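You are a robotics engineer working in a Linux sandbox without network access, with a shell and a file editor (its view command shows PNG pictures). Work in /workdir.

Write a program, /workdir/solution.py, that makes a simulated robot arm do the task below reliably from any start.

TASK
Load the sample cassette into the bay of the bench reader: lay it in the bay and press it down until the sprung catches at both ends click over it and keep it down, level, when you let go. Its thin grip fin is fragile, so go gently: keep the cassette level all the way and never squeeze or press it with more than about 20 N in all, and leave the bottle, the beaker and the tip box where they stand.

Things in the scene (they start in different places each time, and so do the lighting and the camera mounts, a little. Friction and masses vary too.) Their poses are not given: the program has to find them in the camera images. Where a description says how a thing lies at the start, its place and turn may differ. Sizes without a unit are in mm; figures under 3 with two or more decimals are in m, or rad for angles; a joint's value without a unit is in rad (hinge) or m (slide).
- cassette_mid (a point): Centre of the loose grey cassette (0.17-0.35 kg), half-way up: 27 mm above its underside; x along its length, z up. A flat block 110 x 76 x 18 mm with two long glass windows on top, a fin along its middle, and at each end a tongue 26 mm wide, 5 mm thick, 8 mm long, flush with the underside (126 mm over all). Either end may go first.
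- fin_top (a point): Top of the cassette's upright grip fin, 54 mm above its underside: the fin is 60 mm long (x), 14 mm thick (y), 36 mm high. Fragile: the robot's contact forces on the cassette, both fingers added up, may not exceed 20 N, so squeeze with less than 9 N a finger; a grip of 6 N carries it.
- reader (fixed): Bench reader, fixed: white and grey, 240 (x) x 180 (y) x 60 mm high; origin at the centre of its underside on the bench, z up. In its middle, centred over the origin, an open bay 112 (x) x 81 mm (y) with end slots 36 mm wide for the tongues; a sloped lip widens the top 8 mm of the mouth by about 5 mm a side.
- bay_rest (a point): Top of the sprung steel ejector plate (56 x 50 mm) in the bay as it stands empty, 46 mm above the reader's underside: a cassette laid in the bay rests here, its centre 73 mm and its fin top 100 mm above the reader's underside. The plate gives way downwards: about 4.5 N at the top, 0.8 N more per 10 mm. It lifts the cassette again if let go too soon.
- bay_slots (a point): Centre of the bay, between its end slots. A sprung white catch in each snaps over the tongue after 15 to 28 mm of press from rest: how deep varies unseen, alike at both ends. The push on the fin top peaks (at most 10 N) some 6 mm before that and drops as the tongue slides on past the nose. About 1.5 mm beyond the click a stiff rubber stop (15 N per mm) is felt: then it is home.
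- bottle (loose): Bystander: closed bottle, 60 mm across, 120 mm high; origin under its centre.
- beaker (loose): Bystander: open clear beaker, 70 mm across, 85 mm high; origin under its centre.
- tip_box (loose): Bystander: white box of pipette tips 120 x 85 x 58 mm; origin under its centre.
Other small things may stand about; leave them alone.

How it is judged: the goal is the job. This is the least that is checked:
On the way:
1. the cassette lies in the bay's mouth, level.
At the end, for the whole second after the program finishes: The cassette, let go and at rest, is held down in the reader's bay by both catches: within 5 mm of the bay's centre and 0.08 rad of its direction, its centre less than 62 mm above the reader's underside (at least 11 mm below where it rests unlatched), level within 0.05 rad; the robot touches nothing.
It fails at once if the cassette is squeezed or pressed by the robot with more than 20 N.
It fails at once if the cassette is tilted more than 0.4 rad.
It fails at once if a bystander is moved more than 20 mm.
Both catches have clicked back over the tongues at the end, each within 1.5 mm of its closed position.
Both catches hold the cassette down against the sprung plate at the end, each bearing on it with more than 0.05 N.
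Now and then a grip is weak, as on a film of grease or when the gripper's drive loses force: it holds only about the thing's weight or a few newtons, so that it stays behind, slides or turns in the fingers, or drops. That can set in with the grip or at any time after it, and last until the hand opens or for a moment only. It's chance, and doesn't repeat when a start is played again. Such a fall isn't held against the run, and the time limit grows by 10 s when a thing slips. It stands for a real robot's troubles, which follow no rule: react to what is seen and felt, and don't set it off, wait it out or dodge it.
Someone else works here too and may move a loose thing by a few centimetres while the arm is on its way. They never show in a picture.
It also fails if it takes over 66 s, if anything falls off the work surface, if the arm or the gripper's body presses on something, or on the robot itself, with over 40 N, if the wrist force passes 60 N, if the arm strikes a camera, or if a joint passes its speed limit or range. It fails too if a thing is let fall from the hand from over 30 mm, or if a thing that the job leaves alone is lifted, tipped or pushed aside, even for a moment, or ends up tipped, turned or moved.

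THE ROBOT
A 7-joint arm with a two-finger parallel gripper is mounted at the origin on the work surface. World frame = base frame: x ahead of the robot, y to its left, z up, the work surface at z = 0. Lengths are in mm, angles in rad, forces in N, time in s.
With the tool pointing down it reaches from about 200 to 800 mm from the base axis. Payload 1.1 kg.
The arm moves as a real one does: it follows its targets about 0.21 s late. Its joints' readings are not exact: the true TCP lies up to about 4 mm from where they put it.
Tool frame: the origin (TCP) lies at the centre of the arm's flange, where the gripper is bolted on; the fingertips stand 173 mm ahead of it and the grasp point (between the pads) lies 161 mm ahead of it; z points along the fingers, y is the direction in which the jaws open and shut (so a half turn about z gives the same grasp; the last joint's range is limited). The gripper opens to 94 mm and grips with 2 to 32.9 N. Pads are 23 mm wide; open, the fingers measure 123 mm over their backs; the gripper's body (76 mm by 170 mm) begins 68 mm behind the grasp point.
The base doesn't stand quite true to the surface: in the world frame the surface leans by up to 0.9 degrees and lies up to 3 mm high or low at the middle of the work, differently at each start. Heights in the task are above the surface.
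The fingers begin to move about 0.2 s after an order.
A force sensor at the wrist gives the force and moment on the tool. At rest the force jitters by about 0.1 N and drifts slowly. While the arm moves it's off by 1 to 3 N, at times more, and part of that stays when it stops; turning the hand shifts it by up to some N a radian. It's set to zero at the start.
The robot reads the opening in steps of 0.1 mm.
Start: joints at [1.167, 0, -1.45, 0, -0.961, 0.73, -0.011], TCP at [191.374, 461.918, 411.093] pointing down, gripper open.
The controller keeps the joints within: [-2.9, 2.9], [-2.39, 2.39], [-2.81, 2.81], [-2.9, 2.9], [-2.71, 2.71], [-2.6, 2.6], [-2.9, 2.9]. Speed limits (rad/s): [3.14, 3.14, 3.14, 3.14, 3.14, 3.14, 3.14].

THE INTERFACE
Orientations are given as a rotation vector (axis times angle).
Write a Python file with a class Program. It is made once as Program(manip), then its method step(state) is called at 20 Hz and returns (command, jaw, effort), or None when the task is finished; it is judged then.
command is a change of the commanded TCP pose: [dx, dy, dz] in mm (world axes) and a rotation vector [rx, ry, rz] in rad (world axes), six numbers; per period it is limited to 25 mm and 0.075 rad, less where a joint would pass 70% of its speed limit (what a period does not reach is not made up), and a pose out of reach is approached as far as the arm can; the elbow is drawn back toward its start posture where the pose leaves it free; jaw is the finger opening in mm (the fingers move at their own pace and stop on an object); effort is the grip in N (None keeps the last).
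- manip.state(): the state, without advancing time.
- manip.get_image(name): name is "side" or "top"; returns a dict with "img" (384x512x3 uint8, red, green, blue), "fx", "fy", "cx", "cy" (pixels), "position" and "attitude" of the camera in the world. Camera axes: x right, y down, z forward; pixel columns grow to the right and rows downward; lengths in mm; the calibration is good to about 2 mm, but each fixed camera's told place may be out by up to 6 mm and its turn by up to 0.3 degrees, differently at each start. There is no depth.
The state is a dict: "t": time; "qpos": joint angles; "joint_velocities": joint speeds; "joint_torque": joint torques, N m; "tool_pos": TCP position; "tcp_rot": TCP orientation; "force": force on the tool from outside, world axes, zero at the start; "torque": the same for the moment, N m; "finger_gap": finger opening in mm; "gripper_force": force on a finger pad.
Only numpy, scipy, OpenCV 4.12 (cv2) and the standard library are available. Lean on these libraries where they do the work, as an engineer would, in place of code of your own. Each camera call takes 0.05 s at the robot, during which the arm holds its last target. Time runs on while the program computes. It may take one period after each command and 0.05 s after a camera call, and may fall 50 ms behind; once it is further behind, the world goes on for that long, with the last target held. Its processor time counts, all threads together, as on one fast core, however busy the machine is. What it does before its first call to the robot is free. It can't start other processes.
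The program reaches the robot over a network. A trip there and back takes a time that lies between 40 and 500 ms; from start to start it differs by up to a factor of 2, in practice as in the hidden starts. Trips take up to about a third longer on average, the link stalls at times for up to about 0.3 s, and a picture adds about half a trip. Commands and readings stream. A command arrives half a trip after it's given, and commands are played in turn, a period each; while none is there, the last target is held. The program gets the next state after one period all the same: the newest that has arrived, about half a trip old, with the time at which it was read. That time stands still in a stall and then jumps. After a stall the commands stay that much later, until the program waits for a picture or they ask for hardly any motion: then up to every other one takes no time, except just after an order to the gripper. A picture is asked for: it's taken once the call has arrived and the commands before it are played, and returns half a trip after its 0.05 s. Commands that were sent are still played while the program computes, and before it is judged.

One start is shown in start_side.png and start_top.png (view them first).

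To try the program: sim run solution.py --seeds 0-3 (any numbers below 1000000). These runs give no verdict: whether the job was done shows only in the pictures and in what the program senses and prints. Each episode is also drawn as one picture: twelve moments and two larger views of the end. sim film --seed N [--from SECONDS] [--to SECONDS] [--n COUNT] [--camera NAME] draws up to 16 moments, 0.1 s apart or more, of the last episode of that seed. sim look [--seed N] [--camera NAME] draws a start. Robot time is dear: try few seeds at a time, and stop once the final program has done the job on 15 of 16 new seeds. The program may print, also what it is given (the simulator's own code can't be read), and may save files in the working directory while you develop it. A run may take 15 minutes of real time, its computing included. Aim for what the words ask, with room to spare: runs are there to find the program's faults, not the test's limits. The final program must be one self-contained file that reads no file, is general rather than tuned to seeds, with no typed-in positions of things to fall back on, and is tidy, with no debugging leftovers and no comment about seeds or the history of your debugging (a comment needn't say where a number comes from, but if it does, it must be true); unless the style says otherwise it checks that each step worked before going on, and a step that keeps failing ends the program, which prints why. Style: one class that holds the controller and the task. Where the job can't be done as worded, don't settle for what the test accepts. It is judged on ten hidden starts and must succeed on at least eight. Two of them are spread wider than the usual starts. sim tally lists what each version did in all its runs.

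View /workdir/start_side.png

View /workdir/start_top.png

```bash
cd /workdir; ls -la; sim --help; sim run --help; sim look --help; sim film --help; nproc; python3 -V
```

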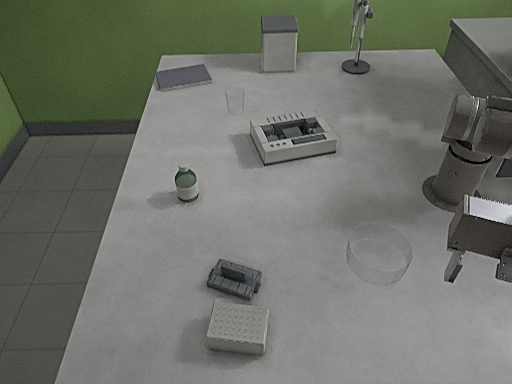

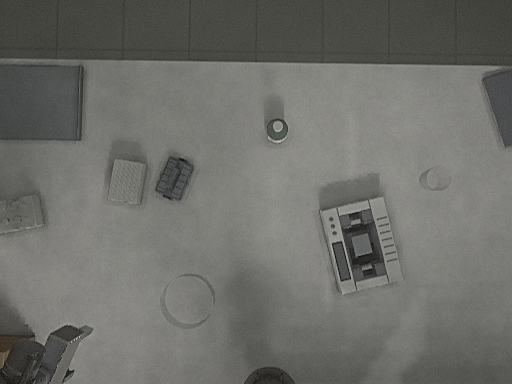

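```text
total 512
drwxr-xr-x  3 agent agent   4096 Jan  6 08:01 .
drwxr-xr-x 23 root  root    4096 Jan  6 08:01 ..
drwxr-xr-x  2 agent agent   4096 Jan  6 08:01 pics
-rw-r--r--  1 agent agent 261756 Jan  1  1970 start_side.png
-rw-r--r--  1 agent agent 249670 Jan  1  1970 start_top.png
usage: sim [-h] {run,look,film,tally} ...

positional arguments:
  {run,look,film,tally}

options:
  -h, --help            show this help message and exit
usage: sim run [-h] [--seeds SEEDS] [--film] program

positional arguments:
  program

options:
  -h, --help     show this help message and exit
  --seeds SEEDS
  --film
usage: sim look [-h] [--seed SEED] [--camera CAMERA]

options:
  -h, --help       show this help message and exit
  --seed SEED
  --camera CAMERA
usage: sim film [-h] [--seed SEED] [--from START] [--to STOP] [--n N]
                [--camera CAMERA]

options:
  -h, --help       show this help message and exit
  --seed SEED
  --from START
  --to STOP
  --n N
  --camera CAMERA
4
Python 3.13.15
```

```bash
cd /workdir; mkdir -p data; cat > probe.py <<'E'
import numpy as np, pickle, time, os
class Program:
    def __init__(s, m):
        s.m=m
    def step(s, st):
        d={'st':st}
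        for n in ('side','top'):
            d[n]=s.m.get_image(n)
            print(n,{k:v for k,v in d[n].items() if k!='img'}, s.m.state()['t'])
        print(st)
        k=len(os.listdir('data'))
        pickle.dump(d,open('data/p%d.pkl'%int(time.time()*1000),'wb'))
        return None
E
time sim run probe.py --seeds 0-7; ls data pics; sim tally
```

```text
seed 0: ran (1.8 s)
  peaks (forces smoothed over 0.04 s; joint_speed as a share of its limit): {'wrist_N': 0.01, 'joint_speed': 0.0}
  printed:
    side {'fx': 411.9301120895689, 'fy': 411.9301120895689, 'cx': 249.42401485785317, 'cy': 188.06030996058308, 'position': array([580.47257102, 850.40854698, 820.58908543]), 'attitude': array([-0.06235933,  2.86392805, -1.28962767])} 0.1833
    top {'fx': 448.42923010582285, 'fy': 448.42923010582285, 'cx': 264.481861127399, 'cy': 192.02007805776483, 'position': array([ 508.43816539,  -13.74196755, 1318.12022052]), 'attitude': array([-2.17367062,  2.19022906, -0.07123475])} 0.4333
    {'t': 0.0, 'qpos': array([ 1.16748861e+00,  9.78828863e-04, -1.45150691e+00,  9.69039355e-05,
           -9.61323216e-01,  7.29558396e-01, -1.04750411e-02]), 'joint_velocities': array([-0.00100251, -0.00032788, -0.00121471,  0.00018237, -0.000683  ,
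           -0.00033223,  0.00041275]), 'joint_torque': array([-8.27868821e-02, -2.06308975e+01,  1.57877414e+01, -4.44330482e-01,
            1.30962748e+00,  1.94120909e-02,  4.13280815e-02]), 'tool_pos': array([191.31223578, 461.8136367 , 410.28210177]), 'tcp_rot': array([ 1.74436107e+00, -2.61096580e+00,  1.39700977e-03]), 'force': array([0., 0., 0.]), 'torque': array([-0.00150537, -0.00097373, -0.00226432]), 'gripper_force': 0.0, 'finger_gap': 94.02199999999999}
seed 1: ran (1.75 s)
  peaks (forces smoothed over 0.04 s; joint_speed as a share of its limit): {'wrist_N': 0.02, 'joint_speed': 0.0}
  printed:
    side {'fx': 411.9301120895689, 'fy': 411.9301120895689, 'cx': 249.42401485785317, 'cy': 188.06030996058308, 'position': array([590.07562455, 872.23733743, 824.47082818]), 'attitude': array([-2.79689743e-03,  2.85909391e+00, -1.29022004e+00])} 0.1667
    top {'fx': 448.42923010582285, 'fy': 448.42923010582285, 'cx': 264.481861127399, 'cy': 192.02007805776483, 'position': array([ 507.20473113,    8.9355398 , 1337.60574961]), 'attitude': array([-2.16399044,  2.20820595, -0.07362395])} 0.3917
    {'t': 0.0, 'qpos': array([ 1.16751164e+00,  9.84396329e-04, -1.45152634e+00,  8.57899543e-05,
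           -9.61319503e-01,  7.29609248e-01, -1.05067737e-02]), 'joint_velocities': array([-0.00066567, -0.00018874,  0.00098478,  0.00076089,  0.00034728,
            0.0005233 ,  0.00061865]), 'joint_torque': array([-2.33127354e-01, -2.02299719e+01,  1.58223644e+01, -4.14578306e-01,
            1.38662787e+00,  1.97755337e-02,  4.07036324e-02]), 'tool_pos': array([191.30077934, 461.80973704, 410.26998878]), 'tcp_rot': array([ 1.74440061e+00, -2.61087395e+00,  1.47340660e-03]), 'force': array([0., 0., 0.]), 'torque': array([ 0.00223445, -0.00511233,  0.00151253]), 'gripper_force': 0.0, 'finger_gap': 94.02199999999999}
seed 2: ran (1.62 s)
  peaks (forces smoothed over 0.04 s; joint_speed as a share of its limit): {'wrist_N': 0.02, 'joint_speed': 0.0}
  printed:
    side {'fx': 411.9301120895689, 'fy': 411.9301120895689, 'cx': 249.42401485785317, 'cy': 188.06030996058308, 'position': array([573.86077467, 866.63369049, 855.37623813]), 'attitude': array([-0.06472432,  2.85484536, -1.26321949])} 0.125
    top {'fx': 448.42923010582285, 'fy': 448.42923010582285, 'cx': 264.481861127399, 'cy': 192.02007805776483, 'position': array([ 498.47944116,   10.82945066, 1341.19967254]), 'attitude': array([-2.20322253,  2.1702439 , -0.10084028])} 0.2833
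    {'t': 0.0, 'qpos': array([ 1.16752425e+00,  9.95988472e-04, -1.45151933e+00,  9.40826552e-05,
           -9.61335114e-01,  7.29611034e-01, -1.04959488e-02]), 'joint_velocities': array([ 5.04035497e-04,  2.69179419e-04,  1.86241255e-04, -5.96803944e-04,
            1.00274310e-03,  9.37714073e-04, -6.33503930e-05]), 'joint_torque': array([-4.58645613e-02, -1.59485917e+01,  1.57384832e+01, -4.38945862e-01,
            1.31233698e+00,  3.06952089e-02, -7.23519672e-03]), 'tool_pos': array([191.29300038, 461.81232226, 410.26638172]), 'tcp_rot': array([ 1.74439151e+00, -2.61085250e+00,  1.48146401e-03]), 'force': array([0., 0., 0.]), 'torque': array([ 0.00056274,  0.00293585, -0.00159897]), 'gripper_force': 0.0, 'finger_gap': 94.02199999999999}
seed 3: ran (1.61 s)
  peaks (forces smoothed over 0.04 s; joint_speed as a share of its limit): {'wrist_N': 0.03, 'joint_speed': 0.0}
  printed:
    side {'fx': 411.9301120895689, 'fy': 411.9301120895689, 'cx': 249.42401485785317, 'cy': 188.06030996058308, 'position': array([547.71857261, 877.57946173, 812.401271  ]), 'attitude': array([-0.04130173,  2.82337596, -1.32793261])} 0.1167
    top {'fx': 448.42923010582285, 'fy': 448.42923010582285, 'cx': 264.481861127399, 'cy': 192.02007805776483, 'position': array([ 495.08365643,    2.20239433, 1339.18188486]), 'attitude': array([-2.20793312,  2.15733654, -0.05648451])} 0.275
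    {'t': 0.0, 'qpos': array([ 1.16749962e+00,  9.92487915e-04, -1.45153417e+00,  8.27236765e-05,
           -9.61296443e-01,  7.29590429e-01, -1.04905928e-02]), 'joint_velocities': array([ 1.32145298e-04,  5.86346789e-04, -2.82142338e-04, -6.45265296e-04,
            8.80026537e-05, -5.27773558e-04, -7.49238622e-05]), 'joint_torque': array([  0.21420312, -15.91190222,  15.76079943,  -0.43579111,
             1.31385236,   0.0555343 ,   0.04983078]), 'tool_pos': array([191.30984159, 461.81391038, 410.26392458]), 'tcp_rot': array([ 1.74437633e+00, -2.61091833e+00,  1.45513943e-03]), 'force': array([0., 0., 0.]), 'torque': array([-0.00148713, -0.00206737, -0.00316137]), 'gripper_force': 0.0, 'finger_gap': 94.02199999999999}
seed 4: ran (1.62 s)
  peaks (forces smoothed over 0.04 s; joint_speed as a share of its limit): {'wrist_N': 0.02, 'joint_speed': 0.0}
  printed:
    side {'fx': 411.9301120895689, 'fy': 411.9301120895689, 'cx': 249.42401485785317, 'cy': 188.06030996058308, 'position': array([602.87530986, 846.64175743, 840.474019  ]), 'attitude': array([-0.01580455, -2.84921261,  1.27394194])} 0.1167
    top {'fx': 448.42923010582285, 'fy': 448.42923010582285, 'cx': 264.481861127399, 'cy': 192.02007805776483, 'position': array([ 503.47700344,   -1.71506107, 1343.81860245]), 'attitude': array([-2.1900946 ,  2.16499694, -0.06947451])} 0.2917
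    {'t': 0.0, 'qpos': array([ 1.16751255e+00,  9.84934720e-04, -1.45151007e+00,  1.08219680e-04,
           -9.61315982e-01,  7.29599962e-01, -1.05256550e-02]), 'joint_velocities': array([-0.0003897 , -0.00040699, -0.00031529,  0.00012079,  0.00024101,
           -0.00026026, -0.00037458]), 'joint_torque': array([-1.60021143e-01, -1.56324672e+01,  2.05149279e+01, -4.47221507e-01,
            1.33872514e+00,  6.42583271e-02, -1.80172672e-02]), 'tool_pos': array([191.29757604, 461.81626799, 410.27800605]), 'tcp_rot': array([ 1.74443646e+00, -2.61086412e+00,  1.41961776e-03]), 'force': array([0., 0., 0.]), 'torque': array([ 0.00587199, -0.00421751,  0.00630584]), 'gripper_force': 0.0, 'finger_gap': 94.02199999999999}
seed 5: ran (1.61 s)
  peaks (forces smoothed over 0.04 s; joint_speed as a share of its limit): {'wrist_N': 0.01, 'joint_speed': 0.0}
  printed:
    side {'fx': 411.9301120895689, 'fy': 411.9301120895689, 'cx': 249.42401485785317, 'cy': 188.06030996058308, 'position': array([563.08837107, 857.47766156, 840.88872494]), 'attitude': array([-0.00679937,  2.8410556 , -1.28262462])} 0.1167
    top {'fx': 448.42923010582285, 'fy': 448.42923010582285, 'cx': 264.481861127399, 'cy': 192.02007805776483, 'position': array([ 500.91188831,    2.57122269, 1326.88739621]), 'attitude': array([-2.17130933,  2.20654827, -0.07728047])} 0.2667
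    {'t': 0.0, 'qpos': array([ 1.16751249e+00,  9.79947595e-04, -1.45151735e+00,  7.03410753e-05,
           -9.61313075e-01,  7.29567860e-01, -1.05304708e-02]), 'joint_velocities': array([-0.00059874, -0.0010349 ,  0.0006128 , -0.0002508 , -0.00011539,
           -0.0010891 , -0.00065357]), 'joint_torque': array([ -0.06599527, -16.01974757,  20.55049447,  -0.51242001,
             1.28065214,   0.02127079,   0.05966672]), 'tool_pos': array([191.3064869 , 461.81532708, 410.27730343]), 'tcp_rot': array([ 1.74446341e+00, -2.61090377e+00,  1.44098633e-03]), 'force': array([0., 0., 0.]), 'torque': array([-0.00049625,  0.00132831,  0.00212929]), 'gripper_force': 0.0, 'finger_gap': 94.02199999999999}
seed 6: ran (1.67 s)
  peaks (forces smoothed over 0.04 s; joint_speed as a share of its limit): {'wrist_N': 0.02, 'joint_speed': 0.0}
  printed:
    side {'fx': 411.9301120895689, 'fy': 411.9301120895689, 'cx': 249.42401485785317, 'cy': 188.06030996058308, 'position': array([589.25399716, 855.63470627, 828.77735447]), 'attitude': array([ 0.04275941, -2.83594488,  1.30706126])} 0.1417
    top {'fx': 448.42923010582285, 'fy': 448.42923010582285, 'cx': 264.481861127399, 'cy': 192.02007805776483, 'position': array([ 541.94624621,   -9.79323825, 1333.02891463]), 'attitude': array([-2.21170942,  2.18369971, -0.05077223])} 0.3333
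    {'t': 0.0, 'qpos': array([ 1.16749391e+00,  9.68174622e-04, -1.45151543e+00,  9.13107485e-05,
           -9.61342016e-01,  7.29616963e-01, -1.05031983e-02]), 'joint_velocities': array([-0.00023426, -0.00059828, -0.00047664,  0.00035263,  0.00043089,
           -0.00011206, -0.00031611]), 'joint_torque': array([-1.71696996e-01, -1.56443496e+01,  2.05527282e+01, -4.59356671e-01,
            1.29920630e+00,  3.44884719e-02,  9.37609756e-03]), 'tool_pos': array([191.30523886, 461.80078097, 410.281686  ]), 'tcp_rot': array([ 1.74437056e+00, -2.61088731e+00,  1.46883524e-03]), 'force': array([0., 0., 0.]), 'torque': array([0.00258334, 0.00094011, 0.00119817]), 'gripper_force': 0.0, 'finger_gap': 94.02199999999999}
seed 7: ran (1.67 s)
  peaks (forces smoothed over 0.04 s; joint_speed as a share of its limit): {'wrist_N': 0.01, 'joint_speed': 0.0}
  printed:
    side {'fx': 411.9301120895689, 'fy': 411.9301120895689, 'cx': 249.42401485785317, 'cy': 188.06030996058308, 'position': array([555.94208156, 842.77295381, 842.70746895]), 'attitude': array([ 0.00956768,  2.86063278, -1.22893558])} 0.15
    top {'fx': 448.42923010582285, 'fy': 448.42923010582285, 'cx': 264.481861127399, 'cy': 192.02007805776483, 'position': array([ 478.10499795,  -17.68042159, 1321.08291328]), 'attitude': array([-2.19347689,  2.13107288, -0.07026144])} 0.3333
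    {'t': 0.0, 'qpos': array([ 1.16748858e+00,  9.98921621e-04, -1.45152082e+00,  5.94622864e-05,
           -9.61315982e-01,  7.29571883e-01, -1.05036845e-02]), 'joint_velocities': array([ 2.39630572e-05,  5.50069748e-05,  9.06526061e-04, -4.85143422e-04,
           -5.93487146e-04, -5.30191911e-04, -3.48459128e-04]), 'joint_torque': array([ 1.09062250e-01, -2.08284409e+01,  2.04691446e+01, -3.78290140e-01,
            1.27863852e+00, -1.90387169e-02,  4.45762015e-02]), 'tool_pos': array([191.32028064, 461.81095267, 410.2659107 ]), 'tcp_rot': array([ 1.74438515e+00, -2.61093356e+00,  1.48039473e-03]), 'force': array([0., 0., 0.]), 'torque': array([-0.00315342,  0.0021118 ,  0.005721  ]), 'gripper_force': 0.0, 'finger_gap': 94.02199999999999}
8 run
data:
p1799222499713.pkl
p1799222499995.pkl
p1799222500217.pkl
p1799222500324.pkl
p1799222503901.pkl
p1799222504238.pkl
p1799222504781.pkl
p1799222505211.pkl

pics:
version 1, probe.py: 8 runs, on seeds 0-7; peak wrist force 0 N, highest fall 0 mm, largest shift of a thing to be left alone 0 mm
The program as it stands hasn't run.

real	0m10.507s
user	0m0.045s
sys	0m0.008s
```

```bash
cd /workdir; cat > v.py <<'E'
import pickle,glob,cv2,numpy as np
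F=sorted(glob.glob('data/p*.pkl'))
D=[pickle.load(open(f,'rb')) for f in F]
for n in('top','side'):
    im=[d[n]['img'][...,::-1] for d in D]
    cv2.imwrite(f'{n}.png',np.vstack([np.hstack(im[i:i+3]+[im[0]*0]*(3-len(im[i:i+3]))) for i in (0,3,6)]))
E
python3 v.py
```

View /workdir/top.png

View /workdir/side.png

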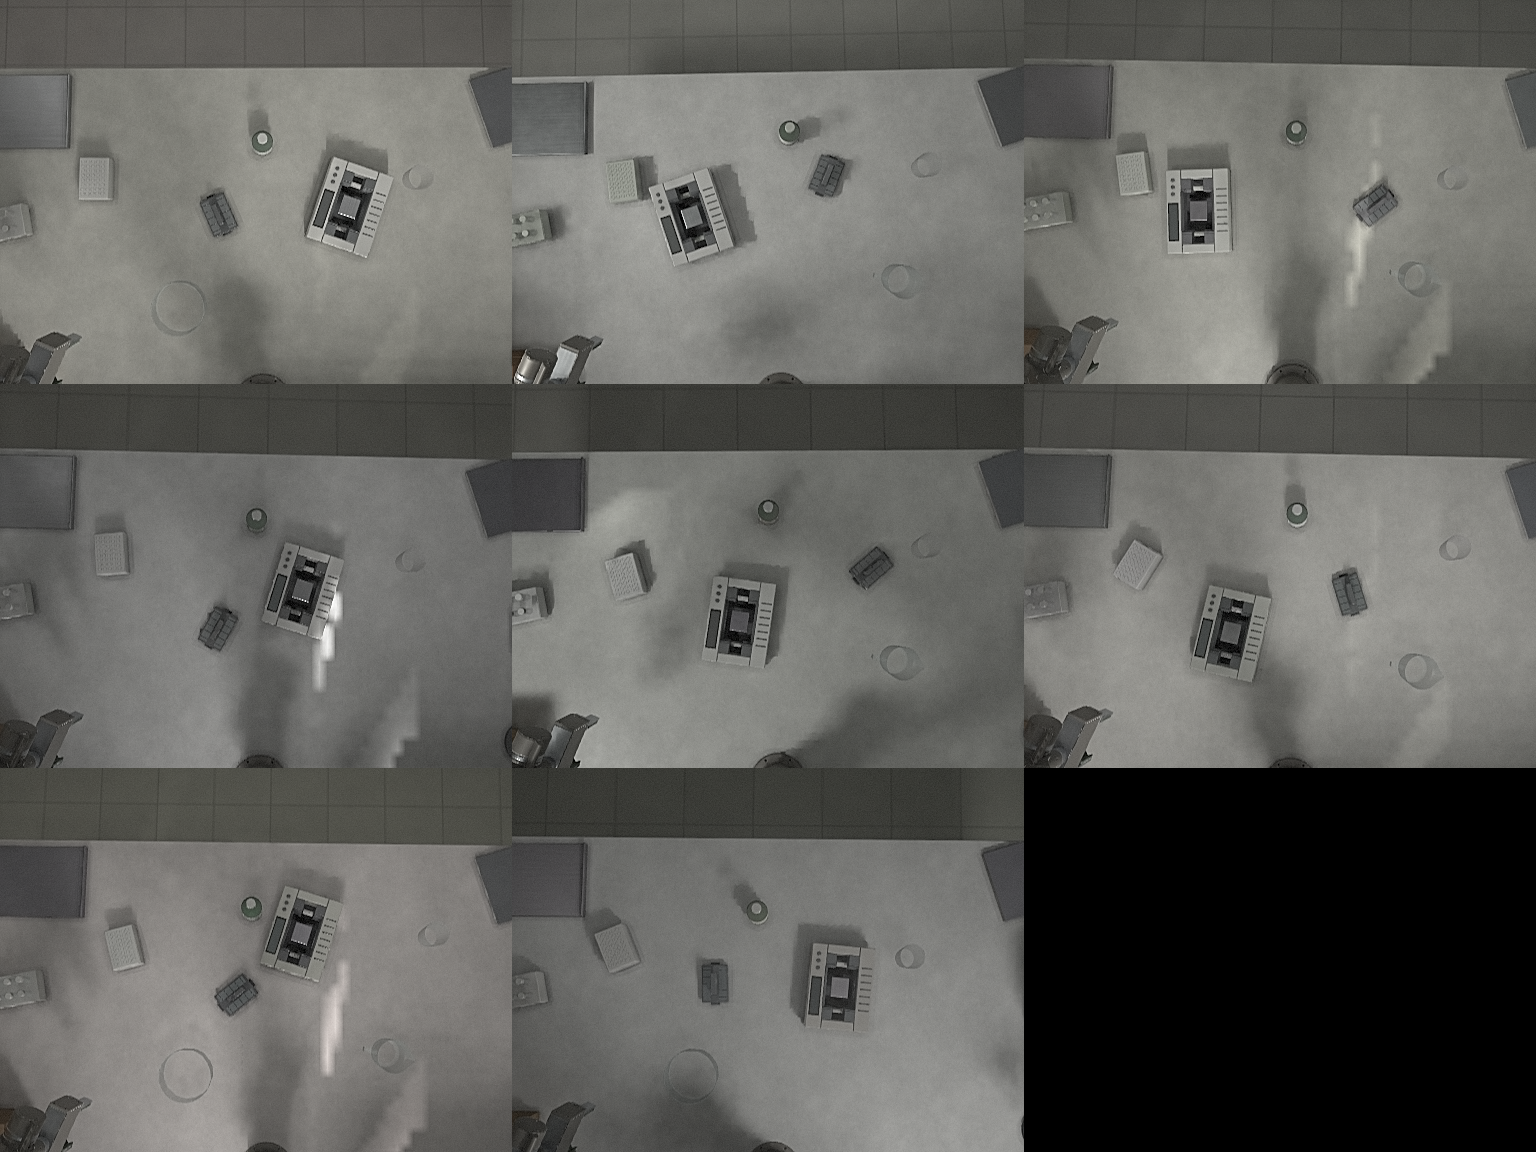

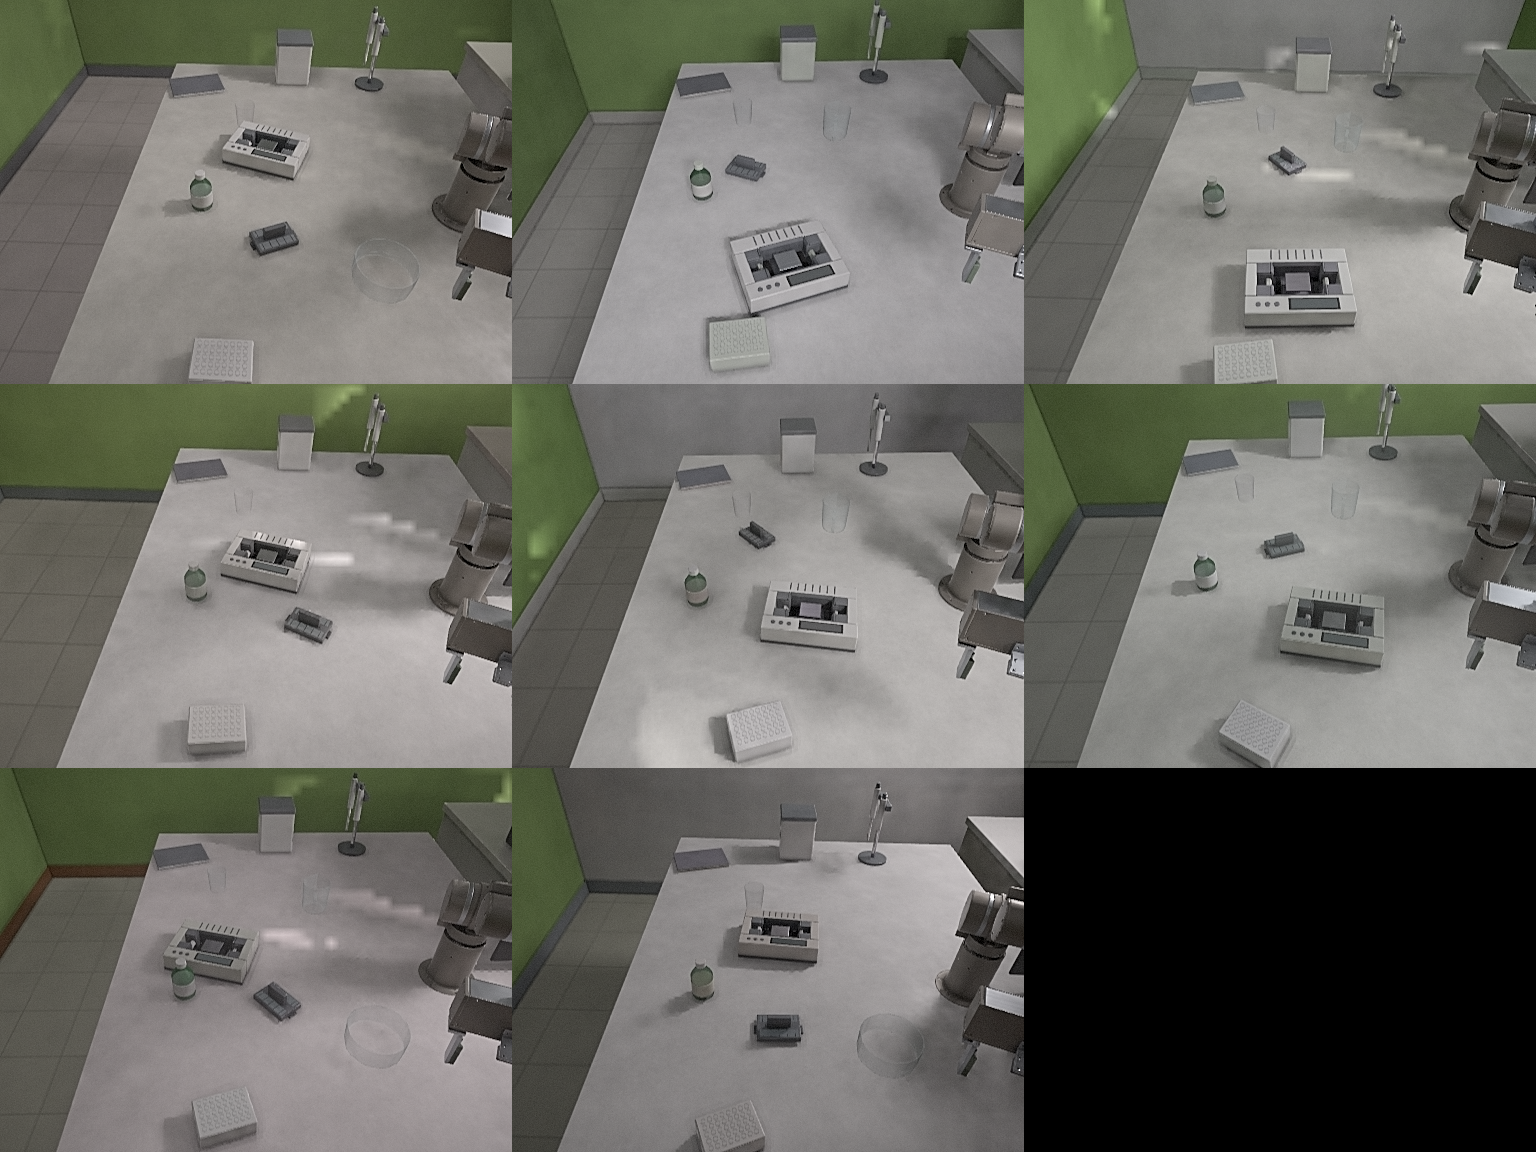

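```bash
cd /workdir; cat > v2.py <<'E'
import pickle,glob,cv2,numpy as np
F=sorted(glob.glob('data/p*.pkl'))
D=[pickle.load(open(f,'rb')) for f in F]
def crop(i,n,c,r,k):
    im=D[i][n]['img'][...,::-1]
    x=cv2.resize(im[c[1]-r:c[1]+r,c[0]-r:c[0]+r],(k,k),interpolation=cv2.INTER_CUBIC)
    return cv2.convertScaleAbs(x,alpha=1.4)
a=np.hstack([crop(0,'top',(218,213),32,500),crop(7,'top',(202,214),32,500),crop(2,'top',(351,204),32,500)])
b=np.hstack([crop(0,'side',(274,238),32,500),crop(7,'side',(267,260),32,500),crop(2,'side',(263,160),32,500)])
cv2.imwrite('a.png',np.vstack([a,b]))
a=np.hstack([crop(2,'top',(175,211),60,750),crop(0,'top',(348,206),60,750)])
b=np.hstack([crop(2,'side',(276,286),65,750),crop(1,'side',(278,265),65,750)])
cv2.imwrite('b.png',np.vstack([a,b]))
E
python3 v2.py
```

View /workdir/a.png

View /workdir/b.png

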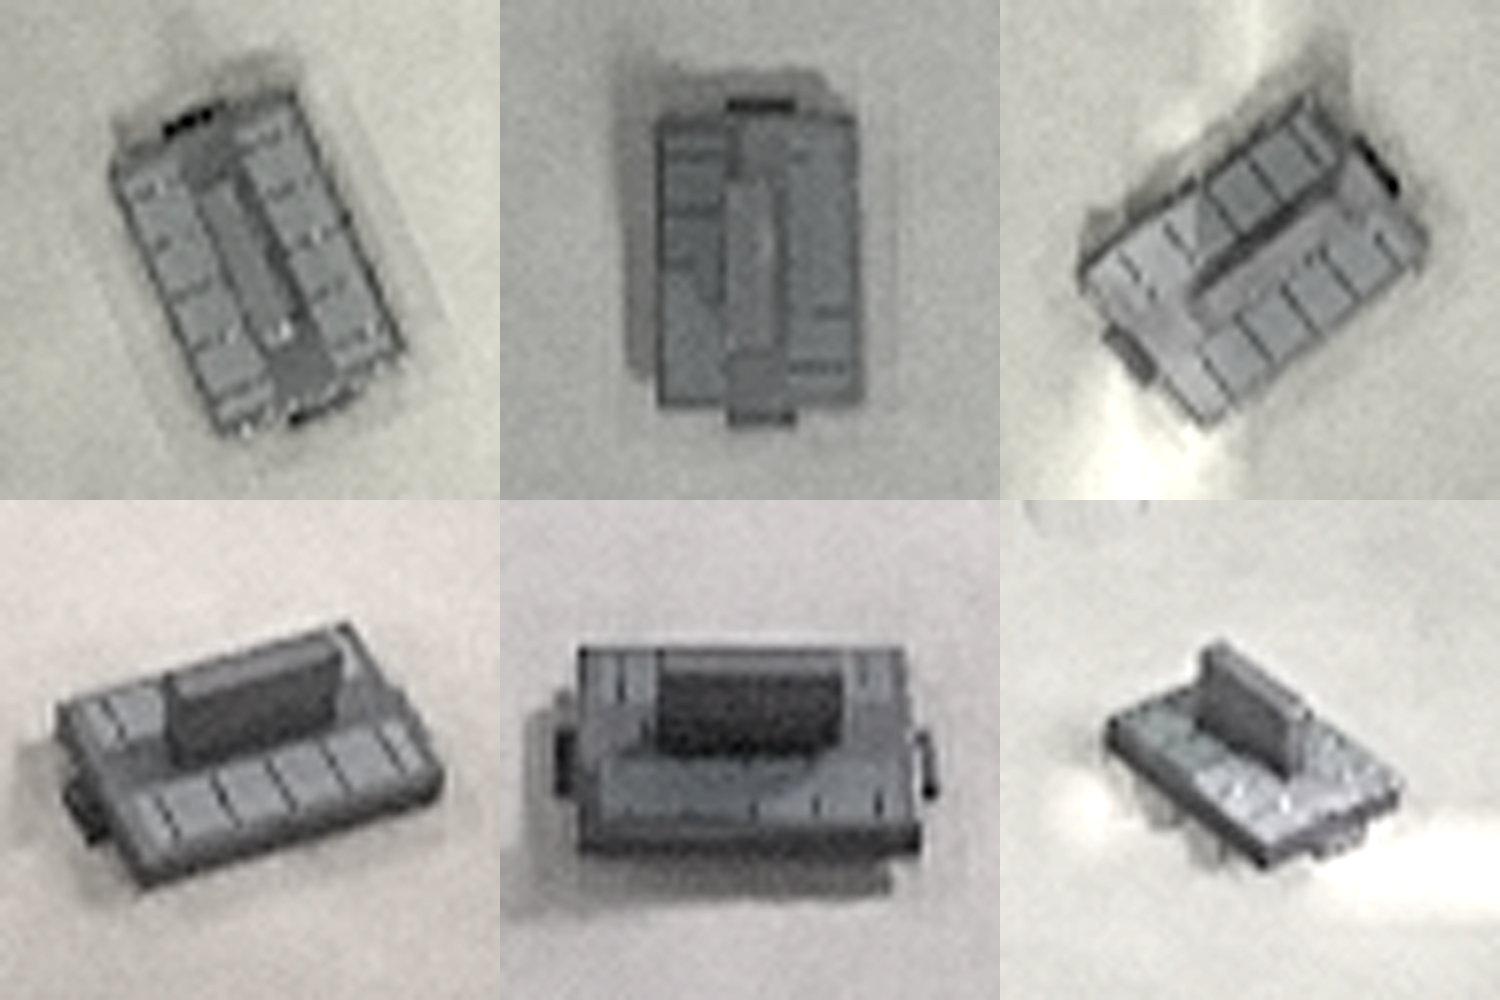

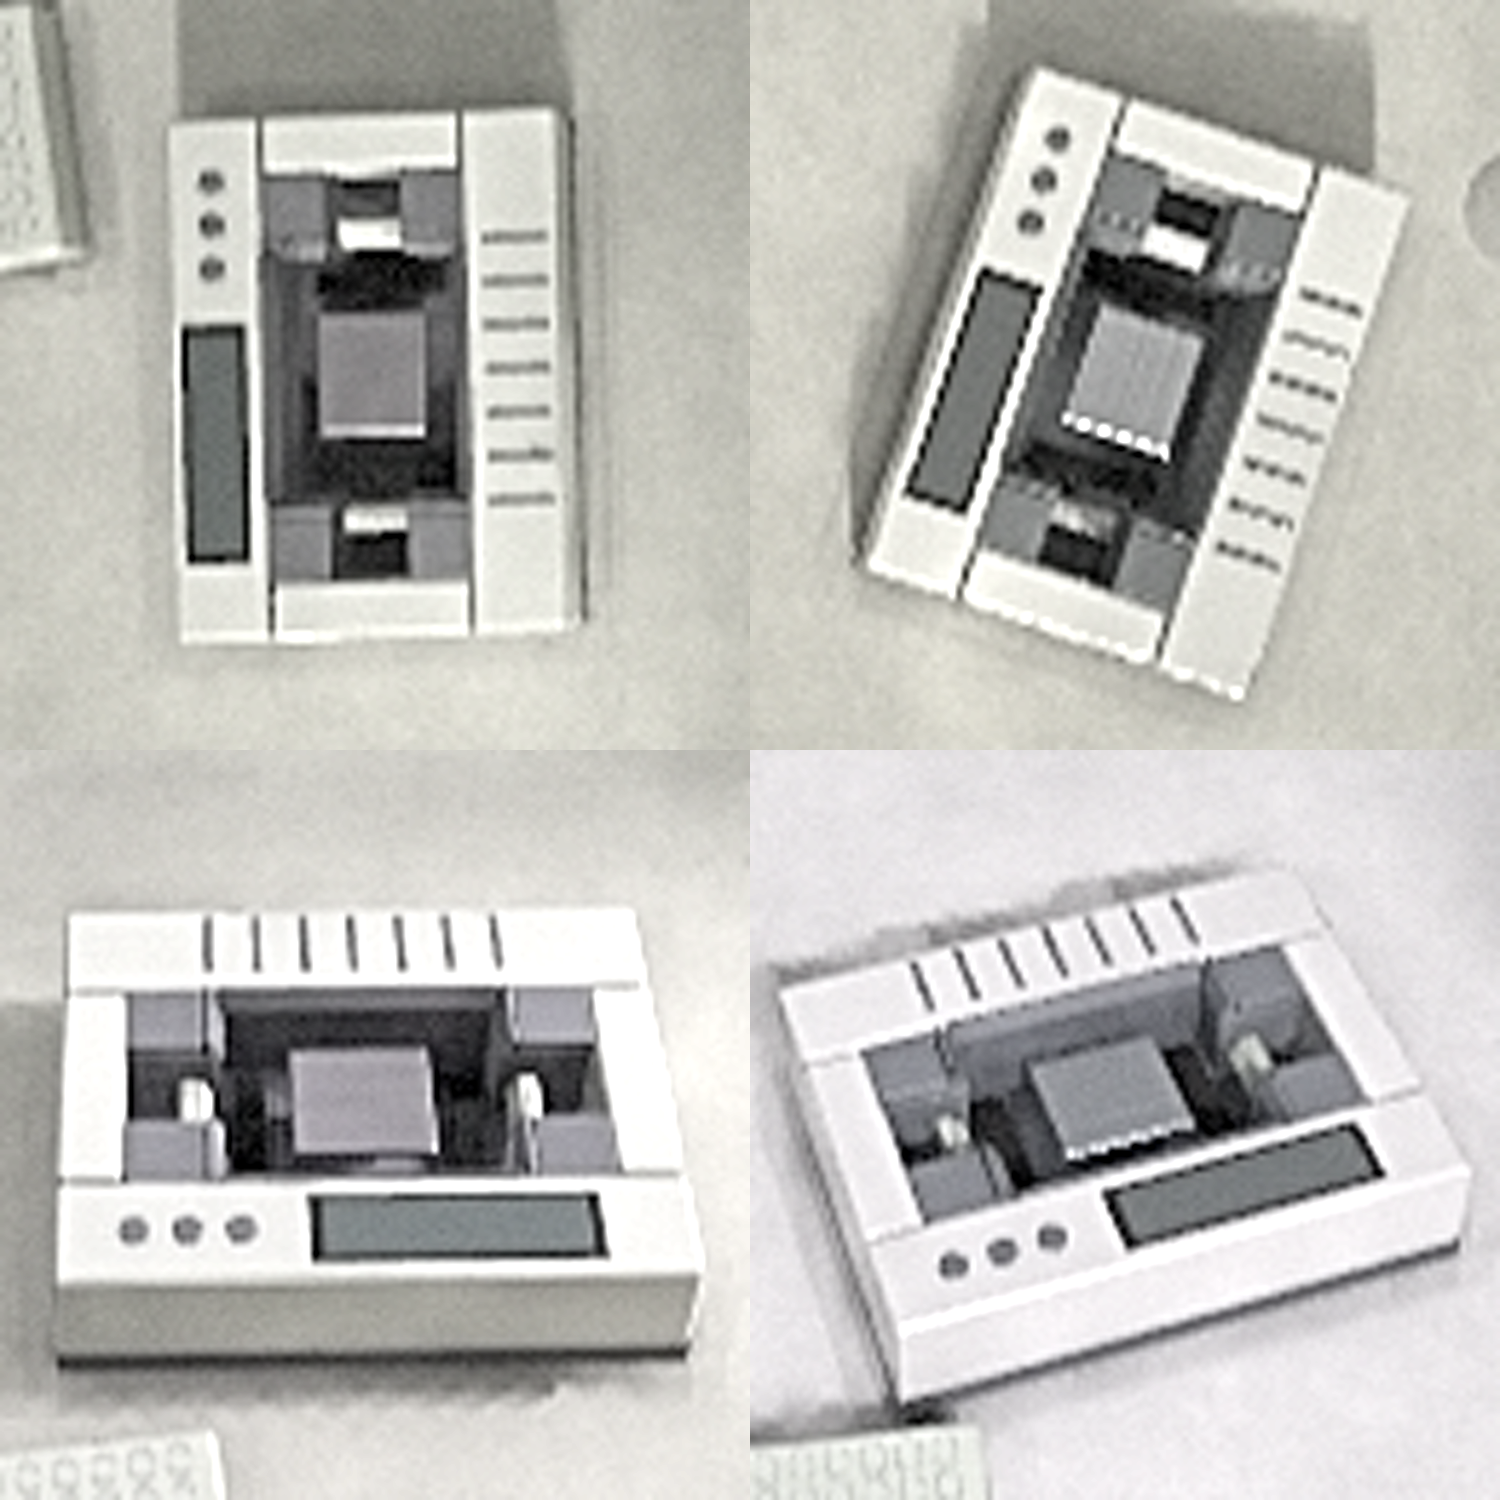

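```bash
cd /workdir; cat > v3.py <<'E'
import pickle,glob,cv2,numpy as np,time
from scipy.spatial.transform import Rotation as R
from scipy.optimize import minimize
D=[pickle.load(open(f,'rb')) for f in sorted(glob.glob('data/p*.pkl'))]
def proj(c,P):
    q=(P-c['position'])@R.from_rotvec(c['attitude']).as_matrix()
    return np.stack([c['fx']*q[...,0]/q[...,2]+c['cx'],c['fy']*q[...,1]/q[...,2]+c['cy']],-1).astype(np.float32)
def rect(c,p,xs,ys,z):
    X,Y=np.meshgrid(xs,ys,indexing='ij');co,si=np.cos(p[2]),np.sin(p[2])
    uv=proj(c,np.stack([p[0]+co*X-si*Y,p[1]+si*X+co*Y,X*0+z],-1))
    return cv2.remap(c['img'].mean(2).astype(np.float32),uv,None,cv2.INTER_CUBIC)
acc=[]
for d in D:
    c=d['top'];xs=np.arange(100,900,4.);ys=np.arange(-700,700,4.)
    im=rect(c,(0,0,0),xs,ys,60);g=np.arange(-35,36)*4.;X,Y=np.meshgrid(g,g,indexing='ij');best=[]
    for a in np.arange(-1.5,1.5,.1):
        u=np.cos(a)*X+np.sin(a)*Y;v=-np.sin(a)*X+np.cos(a)*Y
        T=((abs(u)<120)&(abs(v)<90))*.4-((abs(u)<92)&(abs(v)<45))*1.
        r=cv2.matchTemplate(im,T.astype(np.float32),cv2.TM_CCOEFF_NORMED);_,m,_,l=cv2.minMaxLoc(r)
        best.append((m,xs[l[1]+35],ys[l[0]+35],a))
    b=max(best)
    gx=np.arange(-110,111,2.);gy=np.arange(-52,53,2.)
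    T=np.clip((92-abs(gx))/4+.5,0,1)[:,None]*np.clip((45.5-abs(gy))/4+.5,0,1)[None]
    f=lambda p:np.corrcoef(np.clip(rect(c,p*[1,1,.01],gx,gy,60),90,150).ravel(),T.ravel())[0,1]
    p0=np.array(b[1:])*[1,1,100]
    p=minimize(f,p0,method='Nelder-Mead',options=dict(initial_simplex=p0+np.vstack([np.zeros(3),3*np.eye(3)]))).x*[1,1,.01]
    print(b[0],p)
    acc.append(rect(c,p,np.arange(-140,140.1,.25),np.arange(-110,110.1,.25),60))
A=np.mean(acc,0);cv2.imwrite('a.png',A*1.3)
from scipy.signal import find_peaks
def pk(pr,o):
    g=np.gradient(pr);i,_=find_peaks(abs(g),height=1.);print([(float(o+k*.25),round(float(g[k]),1)) for k in i])
pk(A[:,(110+25)*4:(110+40)*4].mean(1),-140);pk(A[:,(110-40)*4:(110-25)*4].mean(1),-140);pk(A[:,(110-10)*4:(110+10)*4].mean(1),-140)
pk(A[(140+68)*4:(140+85)*4].mean(0),-110);pk(A[(140-85)*4:(140-68)*4].mean(0),-110);pk(A[(140-20)*4:(140+20)*4].mean(0),-110)
E
python3 v3.py
```

View /workdir/a.png

```text
0.5945934057235718 [5.54443599e+02 1.33149735e+02 4.31828088e-01]
0.5891916751861572 [5.30090199e+02 2.54890555e+02 3.21593891e-01]
0.59991455078125 [5.17735249e+02 2.79165736e+02 6.28540829e-02]
0.5275218486785889 [ 4.76986232e+02  1.11811619e+02 -4.50014719e-01]
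0.5905637145042419 [ 4.59167825e+02  1.06607677e+02 -1.54215243e-01]
0.658449113368988 [ 5.68444018e+02 -1.51337894e+02  1.66283640e-01]
0.5338063836097717 [ 6.80305264e+02 -9.23349027e+01 -2.95426641e-01]
0.65485018491745 [5.54658770e+02 1.74261019e+02 1.12566799e-01]
[(-119.75, 1.4), (-93.5, -2.3), (-57.25, -1.2), (54.75, 1.0), (94.75, 2.7), (118.75, -1.3)]
[(-119.25, 1.2), (-94.25, -2.3), (-57.0, -1.3), (54.75, 1.3), (94.5, 3.0), (118.75, -1.8)]
[(-92.25, -4.2), (-80.75, -1.2), (-72.0, 2.2), (-60.5, -1.8), (-28.5, 3.4), (-23.0, -1.0), (27.5, -2.0), (38.75, 1.0), (53.5, 1.4), (58.5, 2.4), (70.75, -2.2), (93.75, 2.5), (119.75, -1.4)]
[(-88.75, 2.3), (-47.5, -4.0), (-43.5, 1.1), (-18.25, -2.6), (17.75, 2.0), (47.25, 3.1), (63.75, -1.4), (74.25, 1.6), (88.75, -1.4)]
[(-87.5, 1.7), (-46.75, -3.7), (-17.5, -2.9), (18.5, 2.2), (48.0, 3.3), (54.5, -5.3), (58.25, 2.2), (80.25, -1.8), (84.25, 4.3), (89.25, -1.6)]
[(-88.25, 1.9), (-84.25, -1.1), (-48.0, -3.8), (-39.5, -1.7), (-26.0, 2.0), (19.5, 1.5), (23.25, -4.0), (48.0, 4.0), (54.0, -5.3), (58.25, 2.3), (80.75, -2.2), (84.5, 5.7), (88.25, -2.2)]
[ WARN:0@5.649] global loadsave.cpp:1063 imwrite_ Unsupported depth image for selected encoder is fallbacked to CV_8U.
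```

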